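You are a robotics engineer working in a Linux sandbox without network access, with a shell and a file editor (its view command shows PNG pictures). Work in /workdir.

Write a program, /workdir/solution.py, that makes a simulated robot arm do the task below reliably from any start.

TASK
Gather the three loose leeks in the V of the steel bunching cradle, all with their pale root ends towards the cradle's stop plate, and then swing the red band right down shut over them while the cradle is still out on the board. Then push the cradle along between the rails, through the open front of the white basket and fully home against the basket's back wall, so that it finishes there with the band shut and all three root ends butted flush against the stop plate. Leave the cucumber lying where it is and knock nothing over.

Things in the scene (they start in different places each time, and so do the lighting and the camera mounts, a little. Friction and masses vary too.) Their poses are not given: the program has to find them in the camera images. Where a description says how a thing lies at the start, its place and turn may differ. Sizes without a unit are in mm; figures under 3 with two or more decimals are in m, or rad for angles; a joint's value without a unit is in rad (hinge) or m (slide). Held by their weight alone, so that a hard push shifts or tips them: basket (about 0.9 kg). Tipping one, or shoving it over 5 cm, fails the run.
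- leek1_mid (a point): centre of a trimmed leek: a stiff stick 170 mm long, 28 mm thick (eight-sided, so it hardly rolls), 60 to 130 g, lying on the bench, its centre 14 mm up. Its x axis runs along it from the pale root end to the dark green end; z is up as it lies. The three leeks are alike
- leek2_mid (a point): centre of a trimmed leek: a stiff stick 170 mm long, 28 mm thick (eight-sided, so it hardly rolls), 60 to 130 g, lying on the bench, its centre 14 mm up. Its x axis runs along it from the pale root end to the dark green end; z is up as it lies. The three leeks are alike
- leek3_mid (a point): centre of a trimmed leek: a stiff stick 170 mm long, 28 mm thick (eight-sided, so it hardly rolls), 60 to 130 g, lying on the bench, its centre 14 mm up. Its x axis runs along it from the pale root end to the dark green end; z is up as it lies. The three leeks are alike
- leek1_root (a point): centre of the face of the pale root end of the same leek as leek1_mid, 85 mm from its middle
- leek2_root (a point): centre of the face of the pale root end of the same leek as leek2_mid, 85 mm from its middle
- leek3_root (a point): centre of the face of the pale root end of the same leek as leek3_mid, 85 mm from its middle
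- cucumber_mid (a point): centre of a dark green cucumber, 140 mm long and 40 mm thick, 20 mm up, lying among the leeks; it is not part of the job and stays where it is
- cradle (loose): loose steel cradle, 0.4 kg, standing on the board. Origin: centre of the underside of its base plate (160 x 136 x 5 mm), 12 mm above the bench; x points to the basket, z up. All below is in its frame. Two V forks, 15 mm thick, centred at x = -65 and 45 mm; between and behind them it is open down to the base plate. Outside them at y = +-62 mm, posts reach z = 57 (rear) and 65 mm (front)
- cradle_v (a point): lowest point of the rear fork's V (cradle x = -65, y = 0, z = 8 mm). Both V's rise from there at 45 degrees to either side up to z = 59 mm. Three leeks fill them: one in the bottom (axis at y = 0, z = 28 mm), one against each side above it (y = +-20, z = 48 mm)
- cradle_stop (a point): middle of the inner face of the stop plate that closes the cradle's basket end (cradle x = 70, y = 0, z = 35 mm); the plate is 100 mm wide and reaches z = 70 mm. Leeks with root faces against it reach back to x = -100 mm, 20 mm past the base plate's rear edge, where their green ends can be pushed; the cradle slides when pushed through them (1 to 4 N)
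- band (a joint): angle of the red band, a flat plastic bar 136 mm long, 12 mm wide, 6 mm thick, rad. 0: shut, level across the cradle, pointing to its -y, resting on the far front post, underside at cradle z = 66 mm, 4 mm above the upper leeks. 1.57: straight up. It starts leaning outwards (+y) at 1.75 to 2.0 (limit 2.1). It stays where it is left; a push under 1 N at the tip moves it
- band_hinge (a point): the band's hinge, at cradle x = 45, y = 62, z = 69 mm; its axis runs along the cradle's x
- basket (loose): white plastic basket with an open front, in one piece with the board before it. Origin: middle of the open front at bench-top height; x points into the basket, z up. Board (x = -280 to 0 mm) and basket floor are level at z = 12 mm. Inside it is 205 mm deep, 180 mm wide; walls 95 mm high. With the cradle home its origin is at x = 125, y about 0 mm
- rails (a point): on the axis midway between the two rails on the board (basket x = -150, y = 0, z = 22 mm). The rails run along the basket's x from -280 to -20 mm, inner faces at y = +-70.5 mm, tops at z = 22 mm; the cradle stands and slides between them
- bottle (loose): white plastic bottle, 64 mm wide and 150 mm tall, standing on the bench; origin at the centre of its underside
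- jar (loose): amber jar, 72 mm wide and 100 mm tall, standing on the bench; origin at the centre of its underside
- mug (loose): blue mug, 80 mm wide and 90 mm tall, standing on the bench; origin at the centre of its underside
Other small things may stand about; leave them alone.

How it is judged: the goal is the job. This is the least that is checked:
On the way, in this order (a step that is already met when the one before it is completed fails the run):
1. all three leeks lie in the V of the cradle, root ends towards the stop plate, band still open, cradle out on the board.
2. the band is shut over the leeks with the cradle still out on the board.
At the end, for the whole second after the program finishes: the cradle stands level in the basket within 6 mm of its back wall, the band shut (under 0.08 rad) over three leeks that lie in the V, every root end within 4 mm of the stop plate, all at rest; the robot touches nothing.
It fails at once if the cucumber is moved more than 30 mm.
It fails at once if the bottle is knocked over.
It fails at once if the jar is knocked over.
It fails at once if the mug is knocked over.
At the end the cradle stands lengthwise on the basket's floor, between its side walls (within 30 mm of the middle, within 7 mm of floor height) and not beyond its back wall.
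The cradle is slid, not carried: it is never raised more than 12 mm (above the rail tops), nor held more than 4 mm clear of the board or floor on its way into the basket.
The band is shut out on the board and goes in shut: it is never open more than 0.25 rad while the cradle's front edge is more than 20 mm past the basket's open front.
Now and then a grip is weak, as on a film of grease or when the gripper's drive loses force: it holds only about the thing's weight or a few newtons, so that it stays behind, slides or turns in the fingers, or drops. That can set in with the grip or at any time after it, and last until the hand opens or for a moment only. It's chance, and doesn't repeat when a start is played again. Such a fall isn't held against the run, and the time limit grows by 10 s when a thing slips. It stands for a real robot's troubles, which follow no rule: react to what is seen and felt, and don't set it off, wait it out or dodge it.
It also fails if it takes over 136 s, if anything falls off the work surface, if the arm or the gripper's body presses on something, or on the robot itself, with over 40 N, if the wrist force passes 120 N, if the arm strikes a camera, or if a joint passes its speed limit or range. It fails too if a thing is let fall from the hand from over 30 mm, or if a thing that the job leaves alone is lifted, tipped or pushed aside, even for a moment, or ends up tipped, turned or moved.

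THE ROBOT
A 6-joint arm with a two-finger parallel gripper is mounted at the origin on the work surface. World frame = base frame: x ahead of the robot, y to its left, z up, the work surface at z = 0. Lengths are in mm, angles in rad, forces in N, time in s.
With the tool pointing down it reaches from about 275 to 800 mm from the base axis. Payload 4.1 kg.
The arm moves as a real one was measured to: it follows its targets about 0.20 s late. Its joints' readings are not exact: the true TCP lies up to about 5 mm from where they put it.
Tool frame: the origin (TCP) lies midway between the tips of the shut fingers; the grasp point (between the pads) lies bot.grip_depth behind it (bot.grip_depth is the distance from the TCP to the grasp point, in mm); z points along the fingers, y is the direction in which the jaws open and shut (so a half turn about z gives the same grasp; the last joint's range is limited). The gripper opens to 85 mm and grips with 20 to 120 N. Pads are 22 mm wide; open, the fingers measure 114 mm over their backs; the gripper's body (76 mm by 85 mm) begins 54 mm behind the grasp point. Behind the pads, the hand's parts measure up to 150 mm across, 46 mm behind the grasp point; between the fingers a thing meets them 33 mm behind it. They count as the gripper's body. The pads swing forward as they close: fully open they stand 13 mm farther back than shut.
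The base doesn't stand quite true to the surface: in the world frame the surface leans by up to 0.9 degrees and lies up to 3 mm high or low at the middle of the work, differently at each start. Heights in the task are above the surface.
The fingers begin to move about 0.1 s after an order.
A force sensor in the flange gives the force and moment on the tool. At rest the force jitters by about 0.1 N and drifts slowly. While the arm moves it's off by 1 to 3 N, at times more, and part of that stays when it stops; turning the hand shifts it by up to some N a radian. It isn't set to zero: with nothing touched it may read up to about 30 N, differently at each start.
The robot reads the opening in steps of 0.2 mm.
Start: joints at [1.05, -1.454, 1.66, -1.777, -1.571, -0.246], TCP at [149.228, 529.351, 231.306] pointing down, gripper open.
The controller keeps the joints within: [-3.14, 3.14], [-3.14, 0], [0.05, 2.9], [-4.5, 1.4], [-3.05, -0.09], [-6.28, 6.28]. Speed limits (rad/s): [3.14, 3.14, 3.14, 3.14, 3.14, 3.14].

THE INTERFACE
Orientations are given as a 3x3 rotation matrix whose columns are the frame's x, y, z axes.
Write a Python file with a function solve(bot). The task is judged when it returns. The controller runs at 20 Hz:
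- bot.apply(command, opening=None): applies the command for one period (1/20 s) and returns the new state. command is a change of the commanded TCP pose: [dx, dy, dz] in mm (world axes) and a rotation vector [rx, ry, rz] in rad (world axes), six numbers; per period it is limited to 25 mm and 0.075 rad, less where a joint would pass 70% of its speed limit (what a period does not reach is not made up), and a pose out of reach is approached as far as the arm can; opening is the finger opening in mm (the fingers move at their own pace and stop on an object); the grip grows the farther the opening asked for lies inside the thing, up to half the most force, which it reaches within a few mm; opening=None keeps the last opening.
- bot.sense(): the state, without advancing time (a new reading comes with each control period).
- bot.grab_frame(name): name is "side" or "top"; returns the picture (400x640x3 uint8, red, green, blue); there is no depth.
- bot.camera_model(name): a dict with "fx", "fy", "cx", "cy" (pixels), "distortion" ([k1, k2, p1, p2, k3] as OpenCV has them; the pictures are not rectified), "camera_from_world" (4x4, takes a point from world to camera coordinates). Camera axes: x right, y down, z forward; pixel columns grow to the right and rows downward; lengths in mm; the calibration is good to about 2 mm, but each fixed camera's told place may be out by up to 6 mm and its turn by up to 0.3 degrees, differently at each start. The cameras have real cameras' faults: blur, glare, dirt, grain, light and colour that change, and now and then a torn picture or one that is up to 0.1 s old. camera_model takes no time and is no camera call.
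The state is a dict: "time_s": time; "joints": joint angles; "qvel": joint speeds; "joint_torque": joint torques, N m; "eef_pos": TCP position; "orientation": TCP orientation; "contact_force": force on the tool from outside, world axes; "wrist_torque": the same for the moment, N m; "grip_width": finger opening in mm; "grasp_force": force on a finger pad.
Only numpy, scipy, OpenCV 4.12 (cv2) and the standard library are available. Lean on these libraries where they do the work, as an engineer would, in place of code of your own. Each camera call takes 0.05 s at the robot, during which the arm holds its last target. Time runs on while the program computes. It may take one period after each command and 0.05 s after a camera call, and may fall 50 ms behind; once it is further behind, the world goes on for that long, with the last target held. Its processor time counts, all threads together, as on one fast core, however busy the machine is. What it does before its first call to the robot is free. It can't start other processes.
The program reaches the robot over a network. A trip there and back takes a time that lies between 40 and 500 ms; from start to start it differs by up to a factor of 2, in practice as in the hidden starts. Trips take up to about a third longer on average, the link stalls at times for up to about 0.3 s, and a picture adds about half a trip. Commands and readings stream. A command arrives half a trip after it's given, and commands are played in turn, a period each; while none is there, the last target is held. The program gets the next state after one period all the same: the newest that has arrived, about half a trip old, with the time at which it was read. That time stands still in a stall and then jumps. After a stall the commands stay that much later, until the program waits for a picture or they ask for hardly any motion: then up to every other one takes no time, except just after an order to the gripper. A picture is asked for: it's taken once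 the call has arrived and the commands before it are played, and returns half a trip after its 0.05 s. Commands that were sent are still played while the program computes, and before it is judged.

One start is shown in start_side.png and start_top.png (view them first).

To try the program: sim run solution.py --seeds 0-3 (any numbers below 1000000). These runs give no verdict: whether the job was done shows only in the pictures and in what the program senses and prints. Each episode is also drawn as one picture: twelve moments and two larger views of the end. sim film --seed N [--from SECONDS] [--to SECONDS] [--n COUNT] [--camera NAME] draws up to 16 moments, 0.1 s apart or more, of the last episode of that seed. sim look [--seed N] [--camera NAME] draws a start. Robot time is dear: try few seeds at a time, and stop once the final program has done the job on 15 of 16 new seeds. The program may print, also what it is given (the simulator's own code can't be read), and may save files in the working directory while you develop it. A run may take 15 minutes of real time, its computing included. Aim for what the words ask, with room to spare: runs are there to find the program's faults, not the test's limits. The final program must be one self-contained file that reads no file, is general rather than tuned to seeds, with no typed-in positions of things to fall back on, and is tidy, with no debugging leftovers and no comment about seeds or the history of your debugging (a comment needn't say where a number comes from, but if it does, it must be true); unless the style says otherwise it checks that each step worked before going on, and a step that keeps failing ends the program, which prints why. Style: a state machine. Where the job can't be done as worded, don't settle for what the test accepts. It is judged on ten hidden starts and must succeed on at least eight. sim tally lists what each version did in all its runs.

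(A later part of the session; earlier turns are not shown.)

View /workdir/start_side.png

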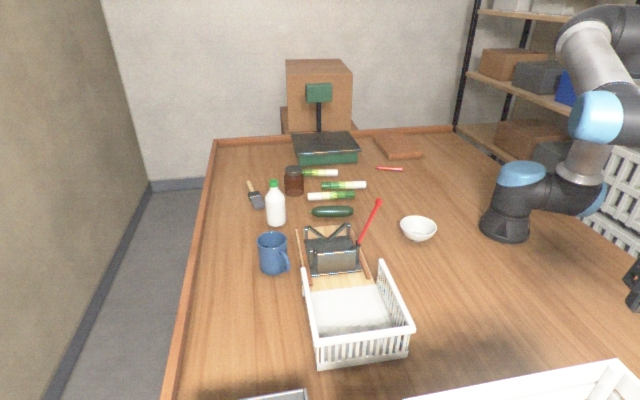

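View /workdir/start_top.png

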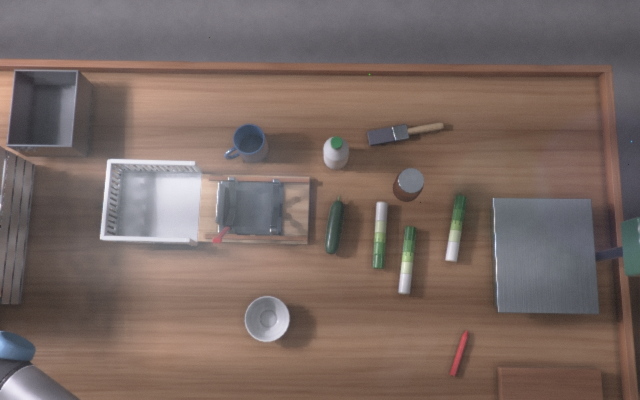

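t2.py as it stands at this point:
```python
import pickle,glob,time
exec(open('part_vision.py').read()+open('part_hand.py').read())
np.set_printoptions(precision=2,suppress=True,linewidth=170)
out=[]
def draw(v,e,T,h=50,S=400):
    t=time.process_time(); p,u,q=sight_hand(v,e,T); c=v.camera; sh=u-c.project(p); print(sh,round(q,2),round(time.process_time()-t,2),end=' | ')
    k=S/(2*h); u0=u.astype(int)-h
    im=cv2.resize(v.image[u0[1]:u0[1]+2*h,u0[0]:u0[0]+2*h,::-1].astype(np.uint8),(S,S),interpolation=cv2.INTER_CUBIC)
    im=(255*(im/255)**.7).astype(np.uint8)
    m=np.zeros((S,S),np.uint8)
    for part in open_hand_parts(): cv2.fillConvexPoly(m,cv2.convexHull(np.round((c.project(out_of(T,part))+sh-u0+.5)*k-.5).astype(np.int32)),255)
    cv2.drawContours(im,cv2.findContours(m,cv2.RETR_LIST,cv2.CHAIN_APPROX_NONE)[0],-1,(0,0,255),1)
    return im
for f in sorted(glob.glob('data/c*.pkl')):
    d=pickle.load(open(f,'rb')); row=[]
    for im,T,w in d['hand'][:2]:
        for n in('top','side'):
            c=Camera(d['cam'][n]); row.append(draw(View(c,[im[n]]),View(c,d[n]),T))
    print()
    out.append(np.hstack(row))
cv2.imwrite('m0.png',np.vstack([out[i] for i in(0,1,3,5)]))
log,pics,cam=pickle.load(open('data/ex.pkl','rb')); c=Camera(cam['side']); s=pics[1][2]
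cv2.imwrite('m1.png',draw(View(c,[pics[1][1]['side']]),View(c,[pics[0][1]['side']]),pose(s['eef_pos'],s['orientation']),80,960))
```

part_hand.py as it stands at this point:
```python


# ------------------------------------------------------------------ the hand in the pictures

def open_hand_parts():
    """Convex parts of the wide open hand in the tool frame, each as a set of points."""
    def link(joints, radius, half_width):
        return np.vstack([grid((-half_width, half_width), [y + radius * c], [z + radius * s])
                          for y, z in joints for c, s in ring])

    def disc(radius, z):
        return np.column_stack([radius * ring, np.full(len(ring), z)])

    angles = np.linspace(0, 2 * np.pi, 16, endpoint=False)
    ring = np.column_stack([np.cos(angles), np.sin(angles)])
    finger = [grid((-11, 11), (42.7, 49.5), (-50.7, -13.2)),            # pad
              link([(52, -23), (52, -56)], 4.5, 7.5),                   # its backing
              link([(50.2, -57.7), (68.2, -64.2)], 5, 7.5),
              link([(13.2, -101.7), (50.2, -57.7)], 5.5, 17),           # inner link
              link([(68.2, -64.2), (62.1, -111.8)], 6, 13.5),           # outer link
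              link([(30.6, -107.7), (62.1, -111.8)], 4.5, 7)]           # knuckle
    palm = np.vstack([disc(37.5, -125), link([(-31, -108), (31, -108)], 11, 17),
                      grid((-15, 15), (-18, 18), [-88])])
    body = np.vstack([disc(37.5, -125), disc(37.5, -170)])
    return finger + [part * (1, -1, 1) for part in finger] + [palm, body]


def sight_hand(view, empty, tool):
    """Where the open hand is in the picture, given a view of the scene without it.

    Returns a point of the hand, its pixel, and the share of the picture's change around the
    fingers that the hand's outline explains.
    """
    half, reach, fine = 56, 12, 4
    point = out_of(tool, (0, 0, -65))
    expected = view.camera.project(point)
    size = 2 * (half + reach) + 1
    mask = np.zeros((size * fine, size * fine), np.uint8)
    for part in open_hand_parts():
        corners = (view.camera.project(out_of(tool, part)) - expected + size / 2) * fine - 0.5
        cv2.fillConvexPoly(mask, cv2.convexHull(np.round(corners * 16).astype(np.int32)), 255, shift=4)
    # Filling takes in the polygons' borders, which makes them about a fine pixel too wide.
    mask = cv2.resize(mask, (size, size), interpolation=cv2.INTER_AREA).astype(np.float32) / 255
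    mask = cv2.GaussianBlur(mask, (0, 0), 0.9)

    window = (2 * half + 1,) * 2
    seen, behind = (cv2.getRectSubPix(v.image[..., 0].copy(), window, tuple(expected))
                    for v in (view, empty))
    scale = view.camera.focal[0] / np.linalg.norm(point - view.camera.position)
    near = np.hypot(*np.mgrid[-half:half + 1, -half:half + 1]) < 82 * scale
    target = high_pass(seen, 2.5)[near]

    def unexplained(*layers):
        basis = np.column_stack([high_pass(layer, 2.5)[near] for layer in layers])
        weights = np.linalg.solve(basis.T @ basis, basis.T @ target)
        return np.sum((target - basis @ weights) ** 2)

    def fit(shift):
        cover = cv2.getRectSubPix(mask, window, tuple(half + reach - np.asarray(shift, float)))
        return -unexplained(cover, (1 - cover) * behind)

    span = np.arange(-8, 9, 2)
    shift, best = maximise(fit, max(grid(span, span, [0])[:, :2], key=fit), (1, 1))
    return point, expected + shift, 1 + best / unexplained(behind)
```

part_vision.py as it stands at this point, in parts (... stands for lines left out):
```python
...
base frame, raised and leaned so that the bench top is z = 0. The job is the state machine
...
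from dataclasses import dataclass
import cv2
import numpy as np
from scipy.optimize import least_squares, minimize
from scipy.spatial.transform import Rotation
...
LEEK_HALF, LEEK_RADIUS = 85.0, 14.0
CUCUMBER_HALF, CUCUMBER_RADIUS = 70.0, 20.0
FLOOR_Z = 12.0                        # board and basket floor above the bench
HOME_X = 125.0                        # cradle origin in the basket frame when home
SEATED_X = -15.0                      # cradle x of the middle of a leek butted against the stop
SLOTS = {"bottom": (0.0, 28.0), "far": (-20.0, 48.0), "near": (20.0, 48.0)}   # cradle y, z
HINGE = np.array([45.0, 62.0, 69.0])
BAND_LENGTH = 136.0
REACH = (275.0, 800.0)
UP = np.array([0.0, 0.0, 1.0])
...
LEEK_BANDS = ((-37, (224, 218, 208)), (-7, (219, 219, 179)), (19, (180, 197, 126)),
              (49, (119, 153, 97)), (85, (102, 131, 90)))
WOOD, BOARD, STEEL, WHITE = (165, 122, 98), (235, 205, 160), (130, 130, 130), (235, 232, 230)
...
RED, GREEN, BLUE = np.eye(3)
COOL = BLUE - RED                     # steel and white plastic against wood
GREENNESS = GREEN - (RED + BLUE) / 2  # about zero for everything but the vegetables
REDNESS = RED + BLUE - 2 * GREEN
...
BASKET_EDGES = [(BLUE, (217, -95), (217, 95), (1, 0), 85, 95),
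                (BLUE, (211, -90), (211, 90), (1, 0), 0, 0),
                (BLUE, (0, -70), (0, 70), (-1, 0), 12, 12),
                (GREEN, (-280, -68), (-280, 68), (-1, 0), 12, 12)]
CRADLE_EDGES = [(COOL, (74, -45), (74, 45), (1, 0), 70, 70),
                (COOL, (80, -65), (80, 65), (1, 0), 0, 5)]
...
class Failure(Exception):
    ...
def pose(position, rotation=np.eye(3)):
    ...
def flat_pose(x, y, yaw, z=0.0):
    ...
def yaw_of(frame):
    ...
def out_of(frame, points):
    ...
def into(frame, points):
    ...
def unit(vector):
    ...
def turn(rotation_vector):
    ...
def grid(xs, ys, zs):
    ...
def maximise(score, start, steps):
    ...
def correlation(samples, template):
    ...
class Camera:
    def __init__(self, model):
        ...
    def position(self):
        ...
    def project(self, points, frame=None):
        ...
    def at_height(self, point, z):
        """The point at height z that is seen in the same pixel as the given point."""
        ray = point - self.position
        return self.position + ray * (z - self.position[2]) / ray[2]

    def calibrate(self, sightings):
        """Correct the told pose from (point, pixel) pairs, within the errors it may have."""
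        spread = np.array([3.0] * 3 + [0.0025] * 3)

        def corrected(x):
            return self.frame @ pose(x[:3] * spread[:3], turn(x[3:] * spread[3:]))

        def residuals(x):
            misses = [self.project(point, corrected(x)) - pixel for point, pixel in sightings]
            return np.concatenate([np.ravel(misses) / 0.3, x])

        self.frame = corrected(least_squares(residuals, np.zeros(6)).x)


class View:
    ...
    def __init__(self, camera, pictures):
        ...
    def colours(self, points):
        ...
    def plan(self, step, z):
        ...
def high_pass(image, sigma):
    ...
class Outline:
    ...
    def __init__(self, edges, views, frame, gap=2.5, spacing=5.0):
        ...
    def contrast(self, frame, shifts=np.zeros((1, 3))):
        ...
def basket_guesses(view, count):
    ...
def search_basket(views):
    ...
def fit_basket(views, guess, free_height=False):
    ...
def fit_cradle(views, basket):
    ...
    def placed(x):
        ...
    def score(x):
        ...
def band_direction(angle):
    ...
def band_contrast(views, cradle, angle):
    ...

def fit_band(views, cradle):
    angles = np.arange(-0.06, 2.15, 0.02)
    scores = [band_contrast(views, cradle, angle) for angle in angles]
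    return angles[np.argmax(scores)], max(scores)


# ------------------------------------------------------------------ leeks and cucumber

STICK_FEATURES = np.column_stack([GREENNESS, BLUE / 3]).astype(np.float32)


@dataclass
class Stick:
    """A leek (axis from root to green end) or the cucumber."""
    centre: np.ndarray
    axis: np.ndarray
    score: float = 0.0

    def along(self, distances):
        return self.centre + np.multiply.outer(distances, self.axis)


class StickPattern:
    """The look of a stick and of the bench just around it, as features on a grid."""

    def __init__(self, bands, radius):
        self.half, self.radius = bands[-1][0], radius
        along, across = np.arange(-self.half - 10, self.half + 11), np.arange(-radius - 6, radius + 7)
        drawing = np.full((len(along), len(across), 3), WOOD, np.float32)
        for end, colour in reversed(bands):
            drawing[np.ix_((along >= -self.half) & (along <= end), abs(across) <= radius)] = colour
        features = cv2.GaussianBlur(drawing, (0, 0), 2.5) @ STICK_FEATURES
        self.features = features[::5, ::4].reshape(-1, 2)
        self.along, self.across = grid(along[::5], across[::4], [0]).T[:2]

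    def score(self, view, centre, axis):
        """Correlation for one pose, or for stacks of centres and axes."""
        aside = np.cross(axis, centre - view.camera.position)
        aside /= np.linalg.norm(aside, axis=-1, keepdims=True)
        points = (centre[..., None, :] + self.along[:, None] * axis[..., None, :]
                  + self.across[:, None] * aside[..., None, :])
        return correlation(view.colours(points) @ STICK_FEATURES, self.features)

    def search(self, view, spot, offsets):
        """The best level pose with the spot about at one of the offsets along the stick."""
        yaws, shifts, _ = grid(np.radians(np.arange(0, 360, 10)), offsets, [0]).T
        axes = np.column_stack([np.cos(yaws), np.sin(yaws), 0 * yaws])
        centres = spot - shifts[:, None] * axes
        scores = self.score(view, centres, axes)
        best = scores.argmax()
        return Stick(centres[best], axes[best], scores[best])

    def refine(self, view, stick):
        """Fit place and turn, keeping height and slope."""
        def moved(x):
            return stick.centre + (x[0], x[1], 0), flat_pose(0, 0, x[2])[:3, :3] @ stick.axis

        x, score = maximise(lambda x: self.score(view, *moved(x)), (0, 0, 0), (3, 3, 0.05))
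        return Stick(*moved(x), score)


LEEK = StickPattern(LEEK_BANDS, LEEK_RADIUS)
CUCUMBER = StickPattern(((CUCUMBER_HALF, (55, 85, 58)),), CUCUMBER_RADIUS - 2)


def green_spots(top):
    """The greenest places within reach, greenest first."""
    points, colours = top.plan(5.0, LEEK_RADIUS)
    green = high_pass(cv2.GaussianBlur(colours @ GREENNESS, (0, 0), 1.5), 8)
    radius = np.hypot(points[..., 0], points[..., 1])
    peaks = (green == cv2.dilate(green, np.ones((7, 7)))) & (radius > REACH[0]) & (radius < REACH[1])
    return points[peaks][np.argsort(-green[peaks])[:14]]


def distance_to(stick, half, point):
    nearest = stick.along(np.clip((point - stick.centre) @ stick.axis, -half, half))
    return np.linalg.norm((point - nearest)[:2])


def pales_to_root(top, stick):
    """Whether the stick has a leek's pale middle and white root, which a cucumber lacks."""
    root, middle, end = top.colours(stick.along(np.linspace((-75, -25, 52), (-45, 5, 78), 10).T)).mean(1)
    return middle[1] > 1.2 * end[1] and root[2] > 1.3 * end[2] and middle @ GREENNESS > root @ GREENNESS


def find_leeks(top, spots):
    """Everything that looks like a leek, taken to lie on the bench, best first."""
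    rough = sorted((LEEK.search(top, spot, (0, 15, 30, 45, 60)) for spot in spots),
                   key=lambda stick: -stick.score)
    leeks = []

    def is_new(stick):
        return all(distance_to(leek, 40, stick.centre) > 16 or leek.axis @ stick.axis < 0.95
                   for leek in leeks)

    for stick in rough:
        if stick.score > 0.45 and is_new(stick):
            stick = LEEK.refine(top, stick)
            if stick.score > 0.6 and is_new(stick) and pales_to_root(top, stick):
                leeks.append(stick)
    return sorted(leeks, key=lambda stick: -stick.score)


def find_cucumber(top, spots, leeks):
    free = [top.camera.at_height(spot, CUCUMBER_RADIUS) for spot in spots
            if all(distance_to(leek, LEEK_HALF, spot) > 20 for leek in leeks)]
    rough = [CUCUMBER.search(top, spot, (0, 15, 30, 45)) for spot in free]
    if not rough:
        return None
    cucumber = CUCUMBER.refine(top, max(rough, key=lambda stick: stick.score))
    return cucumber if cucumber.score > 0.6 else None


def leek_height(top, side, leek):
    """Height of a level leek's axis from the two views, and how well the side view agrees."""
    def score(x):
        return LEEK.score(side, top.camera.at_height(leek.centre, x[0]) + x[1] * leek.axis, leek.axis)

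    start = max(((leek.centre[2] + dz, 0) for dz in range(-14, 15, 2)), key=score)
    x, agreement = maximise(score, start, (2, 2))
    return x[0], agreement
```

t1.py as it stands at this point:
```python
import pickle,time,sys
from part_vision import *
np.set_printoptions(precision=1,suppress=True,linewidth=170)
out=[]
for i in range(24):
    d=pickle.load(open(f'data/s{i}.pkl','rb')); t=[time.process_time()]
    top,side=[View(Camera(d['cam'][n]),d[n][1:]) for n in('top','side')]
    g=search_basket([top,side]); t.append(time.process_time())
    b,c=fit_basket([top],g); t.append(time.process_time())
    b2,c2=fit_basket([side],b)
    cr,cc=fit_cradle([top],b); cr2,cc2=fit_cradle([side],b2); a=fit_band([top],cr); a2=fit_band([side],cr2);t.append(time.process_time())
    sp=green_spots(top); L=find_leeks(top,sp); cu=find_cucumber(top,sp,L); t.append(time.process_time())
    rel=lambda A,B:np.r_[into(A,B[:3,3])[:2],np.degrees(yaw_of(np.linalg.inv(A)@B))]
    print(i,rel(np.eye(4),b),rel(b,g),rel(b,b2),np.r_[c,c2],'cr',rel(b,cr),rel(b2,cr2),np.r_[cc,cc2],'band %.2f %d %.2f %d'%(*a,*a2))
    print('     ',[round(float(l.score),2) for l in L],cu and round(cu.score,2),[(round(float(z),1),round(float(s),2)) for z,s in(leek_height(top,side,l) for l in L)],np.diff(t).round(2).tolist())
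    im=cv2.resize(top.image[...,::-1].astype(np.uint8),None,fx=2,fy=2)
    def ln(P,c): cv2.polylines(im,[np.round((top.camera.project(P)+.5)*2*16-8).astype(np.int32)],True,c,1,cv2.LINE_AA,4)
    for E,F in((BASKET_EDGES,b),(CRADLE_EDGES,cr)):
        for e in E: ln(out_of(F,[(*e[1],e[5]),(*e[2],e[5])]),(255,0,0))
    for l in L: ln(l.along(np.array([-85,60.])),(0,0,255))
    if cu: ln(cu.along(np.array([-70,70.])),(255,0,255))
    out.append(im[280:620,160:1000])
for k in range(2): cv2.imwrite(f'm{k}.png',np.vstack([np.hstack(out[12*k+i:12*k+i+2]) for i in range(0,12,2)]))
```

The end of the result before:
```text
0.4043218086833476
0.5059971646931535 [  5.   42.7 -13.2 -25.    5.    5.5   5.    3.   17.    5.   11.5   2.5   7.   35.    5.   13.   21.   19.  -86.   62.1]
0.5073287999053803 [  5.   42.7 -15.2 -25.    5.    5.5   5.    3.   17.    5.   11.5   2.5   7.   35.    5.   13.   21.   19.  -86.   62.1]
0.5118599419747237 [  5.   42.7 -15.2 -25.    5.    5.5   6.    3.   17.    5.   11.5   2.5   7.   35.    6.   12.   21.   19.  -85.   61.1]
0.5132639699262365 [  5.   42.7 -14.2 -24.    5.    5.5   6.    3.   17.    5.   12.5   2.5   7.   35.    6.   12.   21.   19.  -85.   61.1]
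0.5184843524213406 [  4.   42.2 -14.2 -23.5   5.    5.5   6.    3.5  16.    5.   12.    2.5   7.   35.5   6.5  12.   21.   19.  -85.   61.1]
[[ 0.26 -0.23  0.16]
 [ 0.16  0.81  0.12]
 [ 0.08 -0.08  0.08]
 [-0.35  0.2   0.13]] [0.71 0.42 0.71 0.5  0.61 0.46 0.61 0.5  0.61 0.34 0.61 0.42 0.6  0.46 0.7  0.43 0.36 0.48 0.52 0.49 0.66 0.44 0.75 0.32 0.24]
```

```bash
cd /workdir; python3 - <<'E'
s=open('part_hand.py').read()
a=s.index('    finger = ['); b=s.index('    return finger +')
s=s[:a]+'''    finger = [grid((-9, 9), (42.7, 49.5), (-50.7, -14)),                # pad
              link([(51, -23.5), (51, -56)], 5, 5.5),                   # its backing
              link([(50.2, -57.7), (68.2, -64.2)], 6, 5.5),
              link([(13.2, -101.7), (50.2, -57.7)], 3.5, 16),           # inner link
              link([(68.2, -64.2), (61.1, -111.8)], 5, 12),             # outer link
              link([(30.6, -107.7), (61.1, -111.8)], 2.5, 7)]           # knuckle
    palm = np.vstack([disc(35.5, -125), link([(-31, -108), (31, -108)], 6.5, 12),
                      grid((-21, 21), (-19, 19), [-85])])
    body = np.vstack([disc(35.5, -125), disc(35.5, -170)])
'''+s[b:]
s=s.replace("    # Filling takes in the polygons' borders, which makes them about a fine pixel too wide.\n","")
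open('part_hand.py','w').write(s)

s=open('part_vision.py').read()
a=s.index('# ------------------------------------------------------------------ leeks and cucumber')
s=s[:a]+'''# ------------------------------------------------------------------ leeks and cucumber

@dataclass
class Stick:
    """A leek (axis from root to green end) or the cucumber, and how well it matched."""
    centre: np.ndarray
    axis: np.ndarray
    score: float = 0.0

    def along(self, distances):
        return self.centre + np.multiply.outer(distances, self.axis)

    def distance(self, points, half):
        """Distance, seen from above, from the points to the axis within half of the centre."""
        nearest = self.along(np.clip((points - self.centre) @ self.axis, -half, half))
        return np.linalg.norm((points - nearest)[..., :2], axis=-1)

    @property
    def frame(self):
        aside = unit(np.cross(UP, self.axis))
        return pose(self.centre, np.column_stack([self.axis, aside, np.cross(self.axis, aside)]))

    def upper_side(self, half, radius):
        along, angle, _ = grid(np.arange(-half, half + 1, 5), np.linspace(0, np.pi, 9), [0]).T
        return out_of(self.frame, np.column_stack([along, radius * np.cos(angle), radius * np.sin(angle)]))


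class StickPattern:
    """The colour features of a stick, on a grid that may take in some bench around it."""

    def __init__(self, bands, radius, features, along, across):
        self.weights = np.column_stack(features).astype(np.float32)
        self.along, self.across, _ = grid(along, across, [0]).T
        span = np.arange(-110, 111)
        drawing = np.full((len(span), len(span), 3), WOOD, np.float32)
        for end, colour in reversed(bands):
            drawing[np.ix_((span >= -bands[-1][0]) & (span <= end), abs(span) <= radius)] = colour
        drawing = cv2.GaussianBlur(drawing, (0, 0), 2.5) @ self.weights
        self.features = drawing[np.searchsorted(span, self.along), np.searchsorted(span, self.across)]

    def score(self, view, centre, axis):
        """Correlation for one pose, or for stacks of centres and axes."""
        aside = np.cross(axis, centre - view.camera.position)
        aside /= np.linalg.norm(aside, axis=-1, keepdims=True)
        points = (centre[..., None, :] + self.along[:, None] * axis[..., None, :]
                  + self.across[:, None] * aside[..., None, :])
        return correlation(view.colours(points) @ self.weights, self.features)

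    def search(self, view, spot):
        """The best level pose that has the spot somewhere on the stick's green half."""
        yaws, shifts, _ = grid(np.radians(np.arange(0, 360, 10)), (0, 15, 30, 45, 60), [0]).T
        axes = np.column_stack([np.cos(yaws), np.sin(yaws), 0 * yaws])
        centres = spot - shifts[:, None] * axes
        scores = self.score(view, centres, axes)
        best = scores.argmax()
        return Stick(centres[best], axes[best], scores[best])

    def refine(self, view, stick):
        """Fit place and turn, keeping height and slope."""
        def moved(x):
            return stick.centre + (x[0], x[1], 0), flat_pose(0, 0, x[2])[:3, :3] @ stick.axis

        x, score = maximise(lambda x: self.score(view, *moved(x)), (0, 0, 0), (3, 3, 0.05))
        return Stick(*moved(x), score)


LEEK = StickPattern(LEEK_BANDS, LEEK_RADIUS, (GREENNESS, BLUE / 3),
                    range(-95, 96, 5), range(-20, 21, 4))
LEEK_STRIPES = StickPattern(LEEK_BANDS, LEEK_RADIUS, (GREENNESS, BLUE / 3),
                            range(-54, 79, 2), (-2, 0, 2))
CUCUMBER = StickPattern(((66, (55, 85, 58)),), CUCUMBER_RADIUS - 1, (GREEN - RED, GREEN / 4),
                        range(-80, 81, 5), range(-28, 29, 4))


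def green_spots(top):
    """The greenest places within reach, greenest first."""
    points, colours = top.plan(5.0, LEEK_RADIUS)
    green = high_pass(cv2.GaussianBlur(colours @ GREENNESS, (0, 0), 1.5), 8)
    radius = np.hypot(points[..., 0], points[..., 1])
    peaks = (green == cv2.dilate(green, np.ones((7, 7)))) & (radius > REACH[0]) & (radius < REACH[1])
    return points[peaks][np.argsort(-green[peaks])[:16]]


def find_leeks(top):
    """Everything that looks like a leek, taken to lie on the bench, best match first."""
    leeks = []

    def is_new(stick):
        return all(leek.distance(stick.centre, 40) > 16 or leek.axis @ stick.axis < 0.95
                   for leek in leeks)

    for stick in sorted((LEEK.search(top, spot) for spot in green_spots(top)), key=lambda s: -s.score):
        if stick.score > 0.45 and is_new(stick):
            stick = LEEK.refine(top, stick)
            if stick.score > 0.6 and is_new(stick):
                leeks.append(stick)
    return sorted(leeks, key=lambda stick: -stick.score)


def find_cucumber(top, leeks):
    """The best match for the cucumber away from the leeks, or None."""
    rough = [CUCUMBER.search(top, top.camera.at_height(spot, CUCUMBER_RADIUS))
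             for spot in green_spots(top)]
    rough = [stick for stick in rough
             if all(leek.distance(stick.centre, LEEK_HALF) > 25 for leek in leeks)]
    if not rough:
        return None
    cucumber = CUCUMBER.refine(top, max(rough, key=lambda stick: stick.score))
    return cucumber if cucumber.score > 0.6 else None


def leek_height(top, side, leek):
    """Height of a level leek's axis from the two views, and how well the side view agrees."""
    def score(x):
        return LEEK.score(side, top.camera.at_height(leek.centre, x[0]) + x[1] * leek.axis, leek.axis)

    start = max(((leek.centre[2] + dz, 0) for dz in range(-14, 15, 2)), key=score)
    x, agreement = maximise(score, start, (2, 2))
    return x[0], agreement


def slot_leek(cradle, slot, gap=0.0):
    """The leek in a slot of the V, its root this far from the stop plate."""
    return Stick(out_of(cradle, (SEATED_X - gap, *SLOTS[slot])), -cradle[:3, 0])


def read_slot(top, cradle, slot):
    """Gap to the stop plate of the leek in this slot, and how well its stripes match.

    The upper slots are read along their outer halves, where the bottom leek cannot show.
    """
    y, z = SLOTS[slot]
    gaps = np.arange(-14, 40, 0.5)
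    centres = out_of(cradle, grid(SEATED_X - gaps, [1.2 * y], [z + LEEK_RADIUS - 2]))
    scores = LEEK_STRIPES.score(top, centres, np.broadcast_to(-cradle[:3, 0], centres.shape))
    return gaps[scores.argmax()], scores.max()


def seated_leeks(top, cradle):
    """The slots that hold a leek the right way round, each with the leek's gap."""
    readings = {slot: read_slot(top, cradle, slot) for slot in SLOTS}
    seated = {slot: gap for slot, (gap, score) in readings.items() if score > 0.8 and -4 < gap < 26}
    if "far" in seated and "near" in seated:
        # These two hide the bottom leek, but could not lie there without it.
        seated.setdefault("bottom", max(seated.values()))
    return seated


def fit_bench(samples):
    """The bench frame from measured points of its surface; the lean is known to be small."""
    middle = np.mean(samples, 0) * (1, 1, 0)
    rows = np.column_stack([(samples - middle)[:, :2], np.ones(len(samples))])
    spread = np.array([0.006, 0.008, 10.0])
    slope_x, slope_y, z = np.linalg.solve(rows.T @ rows + np.diag(spread ** -2), rows.T @ samples[:, 2])
    lean = turn((slope_y, -slope_x, 0))
    return pose(middle + z * UP - lean @ middle, lean)
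'''
s=s.replace('''            return np.concatenate([np.ravel(misses) / 0.3, x])

        self.frame = corrected(least_squares(residuals, np.zeros(6)).x)''','''            return np.concatenate([np.ravel(misses) / 0.3, x])

        self.frame = corrected(least_squares(residuals, np.zeros(6), loss="soft_l1", f_scale=2).x)''')
s=s.replace('spread = np.array([3.0] * 3 + [0.0025] * 3)','spread = np.array([5.0] * 3 + [0.003] * 3)')
open('part_vision.py','w').write(s)
E
cat > part_plan.py <<'E'


# ------------------------------------------------------------------ obstacles and grasps

# The hand as nested boxes: half width along the leek, finger thickness outside the
# opening (or a fixed half width across), and height above the fingertips.
FINGER_BOXES = ((11, 8, 0), (8, 14.5, 5), (18, 31, 44), (14, 40, 68))
PALM_BOXES = ((14, 68, 85), (38, 42, 73))
TALL_Z = 100.0


def lid(x0, x1, y0, y1, z):
    return grid(np.linspace(x0, x1, int((x1 - x0) / 4) + 2), np.linspace(y0, y1, int((y1 - y0) / 4) + 2), [z])


def fixture_points(basket, cradle, band):
    """Points on the upper faces of the basket, its board, the cradle and the band."""
    def both_sides(points):
        return np.vstack([points, points * (1, -1, 1)])

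    forks = np.vstack([lid(x - 7.5, x + 7.5, 0, 56, 0) for x in (-65, 45)])
    forks[:, 2] = np.minimum(8 + forks[:, 1], 59)
    on_basket = [lid(-280, 205, 0, 90, FLOOR_Z), lid(-280, -20, 70.5, 80.5, 22),
                 lid(0, 217, 90, 102, 95), lid(205, 217, 0, 90, 95)]
    on_cradle = [lid(-80, 80, 0, 68, 5), lid(70, 74, 0, 50, 70), forks,
                 lid(-72.5, -57.5, 56, 68, 57), lid(37.5, 52.5, 56, 68, 65)]
    strip = lid(-8, 8, 0, BAND_LENGTH, 0)
    on_band = HINGE + strip * (1, 0, 0) + np.outer(strip[:, 1], band_direction(band))
    return np.vstack([out_of(basket, both_sides(np.vstack(on_basket))),
                      out_of(cradle, np.vstack([both_sides(np.vstack(on_cradle)), on_band]))])


def tall_things(top, basket, sticks):
    """Points over the bottle, jar, mug and the like: small patches that are not wood."""
    step = 4
    points, colours = top.plan(step, TALL_Z)
    colours = cv2.GaussianBlur(colours, (0, 0), 1)
    coolness = (colours[..., 1] + colours[..., 2]) / (2 * colours[..., 0] + 1)
    mask = cv2.morphologyEx(coolness, cv2.MORPH_TOPHAT, np.ones((27, 27))) > 0.15
    x, y, _ = np.moveaxis(into(basket, points), -1, 0)
    mask &= (x < -290) | (x > 225) | (abs(y) > 110)
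    for stick in sticks:
        mask &= stick.distance(top.camera.at_height(points, stick.centre[2]), LEEK_HALF) > 24
    mask = cv2.morphologyEx(mask.astype(np.uint8), cv2.MORPH_OPEN, np.ones((5, 5)))
    return points[cv2.dilate(mask, np.ones((3, 3))) > 0]


def come_to_rest(top, leek, ground):
    """The leek seen in the top view, at the height and slope at which the ground bears it."""
    slopes = np.linspace(-0.9, 0.9, 91)
    for _ in range(3):
        heading = unit(leek.axis * (1, 1, 0))
        along, across, z = into(Stick(leek.centre * (1, 1, 0), heading).frame, ground).T
        half = LEEK_HALF * (leek.axis @ heading)
        under = (abs(along) < half - 3) & (abs(across) < 10)
        along = np.append(along[under], (-half, half))
        z = np.append(z[under] + np.sqrt(LEEK_RADIUS ** 2 - across[under] ** 2), [LEEK_RADIUS] * 2)
        heights = (z - np.outer(slopes, along)).max(1)
        best = np.argmin(heights + abs(slopes))
        axis = unit(heading + slopes[best] * UP)
        leek = LEEK.refine(top, Stick(top.camera.at_height(leek.centre, heights[best]), axis))
    return leek


@dataclass
class Grasp:
    leek: Stick
    offset: float       # from the leek's middle towards its green end
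    depth: float        # of the fingertips below its axis
    opening: float
    room: float         # least gap between the open hand and anything else
    merit: float


def plan_grasp(leek, obstacles):
    """The grasp near the leek's middle that leaves the hand the most room."""
    local = into(leek.frame, obstacles)
    local = local[(abs(local[:, 0]) < 90) & (abs(local[:, 1]) < 80) & (local[:, 2] > -20)]
    grasps = []
    for offset, depth, opening in grid(np.arange(-35, 21, 5), (6, 1), (48, 44, 40, 36)):
        boxes = np.array([(a, opening / 2 + b, c) for a, b, c in FINGER_BOXES] + list(PALM_BOXES))
        places = np.column_stack([abs(local[:, 0] - offset), abs(local[:, 1]), -local[:, 2] - depth])
        outside = places[:, None] - boxes * (1, 1, -1)
        gaps = np.linalg.norm(np.maximum(outside, 0), axis=-1) + np.minimum(outside.max(-1), 0)
        room = gaps.min(initial=20.0)
        merit = min(room, opening / 2 - LEEK_RADIUS, 8) + 0.02 * room - 0.07 * abs(offset) + 0.5 * depth
        grasps.append(Grasp(leek, offset, depth, opening, room, merit))
    return max(grasps, key=lambda grasp: grasp.merit)
E
sed -i 's|        return self.position + ray \* (z - self.position\[2\]) / ray\[2\]|        return self.position + ray * (z - self.position[2]) / ray[..., 2:]|' part_vision.py
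cat > t4.py <<'E'
import pickle,time,sys
exec(''.join(open(f'part_{n}.py').read() for n in('vision','hand','plan')))
np.set_printoptions(precision=1,suppress=True,linewidth=170)
out=[]
for i in range(24):
    d=pickle.load(open(f'data/s{i}.pkl','rb'))
    V=top,side=[View(Camera(d['cam'][n]),d[n]) for n in('top','side')]
    b,c=fit_basket(V,search_basket(V),True); b[2,3]=0; cr,cc=fit_cradle(V,b); a=fit_band(V,cr)
    A=find_leeks(top); L=A[:3]; cu=find_cucumber(top,L); t=time.process_time()
    T=tall_things(top,b,L+[cu]); F=fixture_points(b,cr,a[0]); C=cu.upper_side(70,20)
    L=[come_to_rest(top,l,np.vstack([F,C])) for l in L]
    G=[plan_grasp(l,np.vstack([T,F,C]+[m.upper_side(85,14) for m in L if m is not l])) for l in L]
    print(i,np.array([c,cc,a[1]]),[round(float(l.score),2) for l in A],round(cu.score,2),[np.array([g.offset,g.depth,g.opening,g.room,g.leek.centre[2]]) for g in G],round(min(l.centre[1] for l in L)),round(time.process_time()-t,2),[round(float(read_slot(top,cr,s)[1]),2) for s in SLOTS])
    im=cv2.resize(top.image[...,::-1].astype(np.uint8),None,fx=2,fy=2)
    def ln(P,c,cl=True): cv2.polylines(im,[np.round((top.camera.project(P)+.5)*2*16-8).astype(np.int32)],cl,c,1,cv2.LINE_AA,4)
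    for u in top.camera.project(T): cv2.circle(im,tuple((u*2).astype(int)),0,(255,0,0))
    for g in G:
        for w,h,z in((11,g.opening/2+14.5,0),(14,68,85)): ln(out_of(g.leek.frame,[(g.offset+x*w,y*h,z) for x,y in((1,1),(1,-1),(-1,-1),(-1,1))]),(0,0,255))
    ln(cu.along(np.array([-70,70.])),(255,0,255))
    out.append(im[240:640,560:1060])
cv2.imwrite(f'm0.png',np.vstack([np.hstack(out[i:i+4]) for i in range(0,24,4)]))
E
python3 t4.py | sed 's/array//g'
```

View /workdir/m0.png

```text
0 [32.3 16.4 58.2] [0.94, 0.91, 0.89] 0.89 [([ 0.,  6., 48., 20., 14.]), ([ 0.,  6., 48., 20., 14.]), ([ 0.,  6., 48., 20., 14.])] -446 0.1 [0.58, 0.57, 0.58]
1 [26.9 17.9 19.6] [0.96, 0.95, 0.92, 0.69, 0.67] 0.93 [([ 0.,  6., 44., 10., 14.]), ([ 0. ,  6. , 44. , 13.3, 14. ]), ([ 0. ,  6. , 48. , 14.7, 14. ])] -446 0.1 [0.5, 0.5, 0.53]
2 [34.9 22.5 65.3] [0.94, 0.94, 0.94, 0.64] 0.9 [([20. ,  6. , 44. , 10.6, 14. ]), ([20. ,  6. , 44. ,  9.6, 14. ]), ([ 0.,  6., 48., 20., 14.])] -504 0.1 [0.55, 0.41, 0.33]
3 [28.1 18.9 55.4] [0.94, 0.94, 0.92, 0.63, 0.61] 0.89 [([ 0. ,  6. , 44. , 17.5, 14. ]), ([ 0. ,  6. , 44. , 16.9, 14. ]), ([ 0.,  6., 48., 20., 14.])] -468 0.1 [0.59, 0.42, 0.32]
4 [46.7 21.8 56. ] [0.95, 0.94, 0.91, 0.63] 0.89 [([ 0.,  6., 48., 20., 14.]), ([ 0.,  6., 48., 20., 14.]), ([ 0.,  6., 48., 20., 14.])] -512 0.09 [0.21, 0.35, 0.21]
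5 [29.7 20.5 45.7] [0.93, 0.93, 0.92, 0.76] 0.89 [([ 0.,  6., 48., 20., 14.]), ([ 0. ,  6. , 44. , 12.5, 14. ]), ([ 0.,  6., 48., 20., 14.])] -465 0.1 [0.24, 0.34, 0.3]
6 [36.3 18.1 47.1] [0.96, 0.95, 0.95, 0.71] 0.91 [([-35. ,   6. ,  48. ,   1.8,  14. ]), ([ 0.,  6., 48., 20., 14.]), ([ 0.,  6., 48., 20., 14.])] -438 0.09 [0.75, 0.69, 0.64]
7 [25.  15.5 43.4] [0.94, 0.93, 0.91, 0.61] 0.91 [([ 0.,  6., 48., 20., 14.]), ([ 0.,  6., 48., 20., 14.]), ([ 0.,  6., 48., 20., 14.])] -497 0.09 [0.53, 0.47, 0.46]
8 [43.1 19.2 58.5] [0.96, 0.95, 0.94, 0.71] 0.9 [([ 0.,  6., 48., 20., 14.]), ([ 0.,  6., 48., 20., 14.]), ([ 0.,  6., 48., 20., 14.])] -463 0.09 [0.14, 0.33, 0.19]
9 [30.9 16.9 55.7] [0.93, 0.93, 0.93, 0.65] 0.91 [([ 0.,  6., 48., 20., 14.]), ([ 0.,  6., 48., 20., 14.]), ([ 0.,  6., 48., 20., 14.])] -433 0.09 [0.52, 0.54, 0.5]
10 [33.8 18.9 77.7] [0.96, 0.96, 0.93] 0.88 [([ 0. ,  6. , 44. , 13.2, 14. ]), ([ 0. ,  6. , 44. , 13.1, 14. ]), ([ 0. ,  6. , 44. , 16.7, 14. ])] -324 0.11 [0.59, 0.61, 0.67]
11 [39.2 23.3 51.8] [0.94, 0.94, 0.93, 0.65] 0.91 [([ 0. ,  6. , 44. , 10.4, 14. ]), ([ 0. ,  6. , 44. , 10.5, 14. ]), ([ 0.,  6., 44., 17., 14.])] -434 0.1 [0.28, 0.35, 0.52]
12 [17.1  7.8 40.6] [0.91, 0.89, 0.89] 0.89 [([ 0.,  6., 48., 20., 14.]), ([ 0.,  6., 48., 20., 14.]), ([ 0.,  6., 48., 20., 14.])] -474 0.09 [0.64, 0.49, 0.53]
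13 [26.4 10.1 71.6] [0.93, 0.93, 0.92, 0.74] 0.91 [([ 0.,  6., 48., 20., 14.]), ([ 0.,  6., 48., 20., 14.]), ([ 0.,  6., 48., 20., 14.])] -404 0.09 [0.55, 0.51, 0.51]
14 [25.  15.7 50.8] [0.93, 0.92, 0.91] 0.89 [([ 0.,  6., 48., 20., 14.]), ([ 0. ,  6. , 44. , 13.2, 14. ]), ([ 0.,  6., 48., 20., 14.])] -387 0.1 [0.68, 0.61, 0.67]
15 [29.6 17.9 59.9] [0.94, 0.94, 0.92, 0.66] 0.9 [([ 0.,  6., 48., 20., 14.]), ([ 0.,  6., 44., 20., 14.]), ([ 0.,  6., 48., 20., 14.])] -411 0.1 [0.67, 0.63, 0.67]
16 [32.6 15.1 21.2] [0.95, 0.94, 0.94, 0.79] 0.9 [([ 0.,  6., 48., 20., 14.]), ([ 0.,  6., 44., 20., 14.]), ([ 0. ,  6. , 44. , 16.3, 14. ])] -475 0.09 [0.4, 0.44, 0.56]
17 [25.4 15.7 47.7] [0.95, 0.95, 0.94, 0.62] 0.87 [([ 0. ,  6. , 44. , 12.3, 14. ]), ([-5. ,  6. , 44. , 10.5, 14. ]), ([ 0.,  6., 48., 20., 14.])] -522 0.1 [0.64, 0.55, 0.61]
18 [32.8 21.1 74.8] [0.93, 0.91, 0.89] 0.88 [([ 0.,  6., 48., 20., 14.]), ([ 0.,  6., 48., 20., 14.]), ([ 0.,  6., 44., 20., 14.])] -487 0.1 [0.51, 0.48, 0.31]
19 [36.7 21.5 56.8] [0.94, 0.94, 0.93] 0.87 [([ 0. ,  6. , 44. , 16.8, 14. ]), ([ 0.,  6., 48., 20., 14.]), ([ 0. ,  6. , 44. , 15.1, 14. ])] -505 0.1 [0.58, 0.59, 0.55]
20 [33.6 16.  26.4] [0.95, 0.95, 0.93, 0.63] 0.9 [([ 0.,  6., 48., 20., 14.]), ([ 0.,  6., 48., 20., 14.]), ([ 0. ,  6. , 44. ,  9.5, 14. ])] -481 0.09 [0.35, 0.56, 0.42]
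21 [23.5 15.5 56.8] [0.96, 0.95, 0.95, 0.65] 0.91 [([ 0.,  6., 48., 20., 14.]), ([ 0.,  6., 48., 20., 14.]), ([ 0.,  6., 48., 20., 14.])] -408 0.1 [0.53, 0.55, 0.54]
22 [30.8 16.9 38.3] [0.95, 0.95, 0.94, 0.69, 0.62] 0.92 [([ 0. ,  6. , 44. , 17.3, 14. ]), ([ 0.,  6., 48., 20., 14.]), ([ 0. ,  6. , 44. , 14.9, 14. ])] -431 0.11 [0.49, 0.66, 0.47]
23 [38.2 18.8 40.8] [0.96, 0.96, 0.95, 0.71] 0.92 [([ 0.,  6., 48., 20., 14.]), ([ 0. ,  6. , 44. , 11.7, 14. ]), ([ 0.,  6., 44., 20., 14.])] -460 0.11 [0.51, 0.56, 0.53]
```

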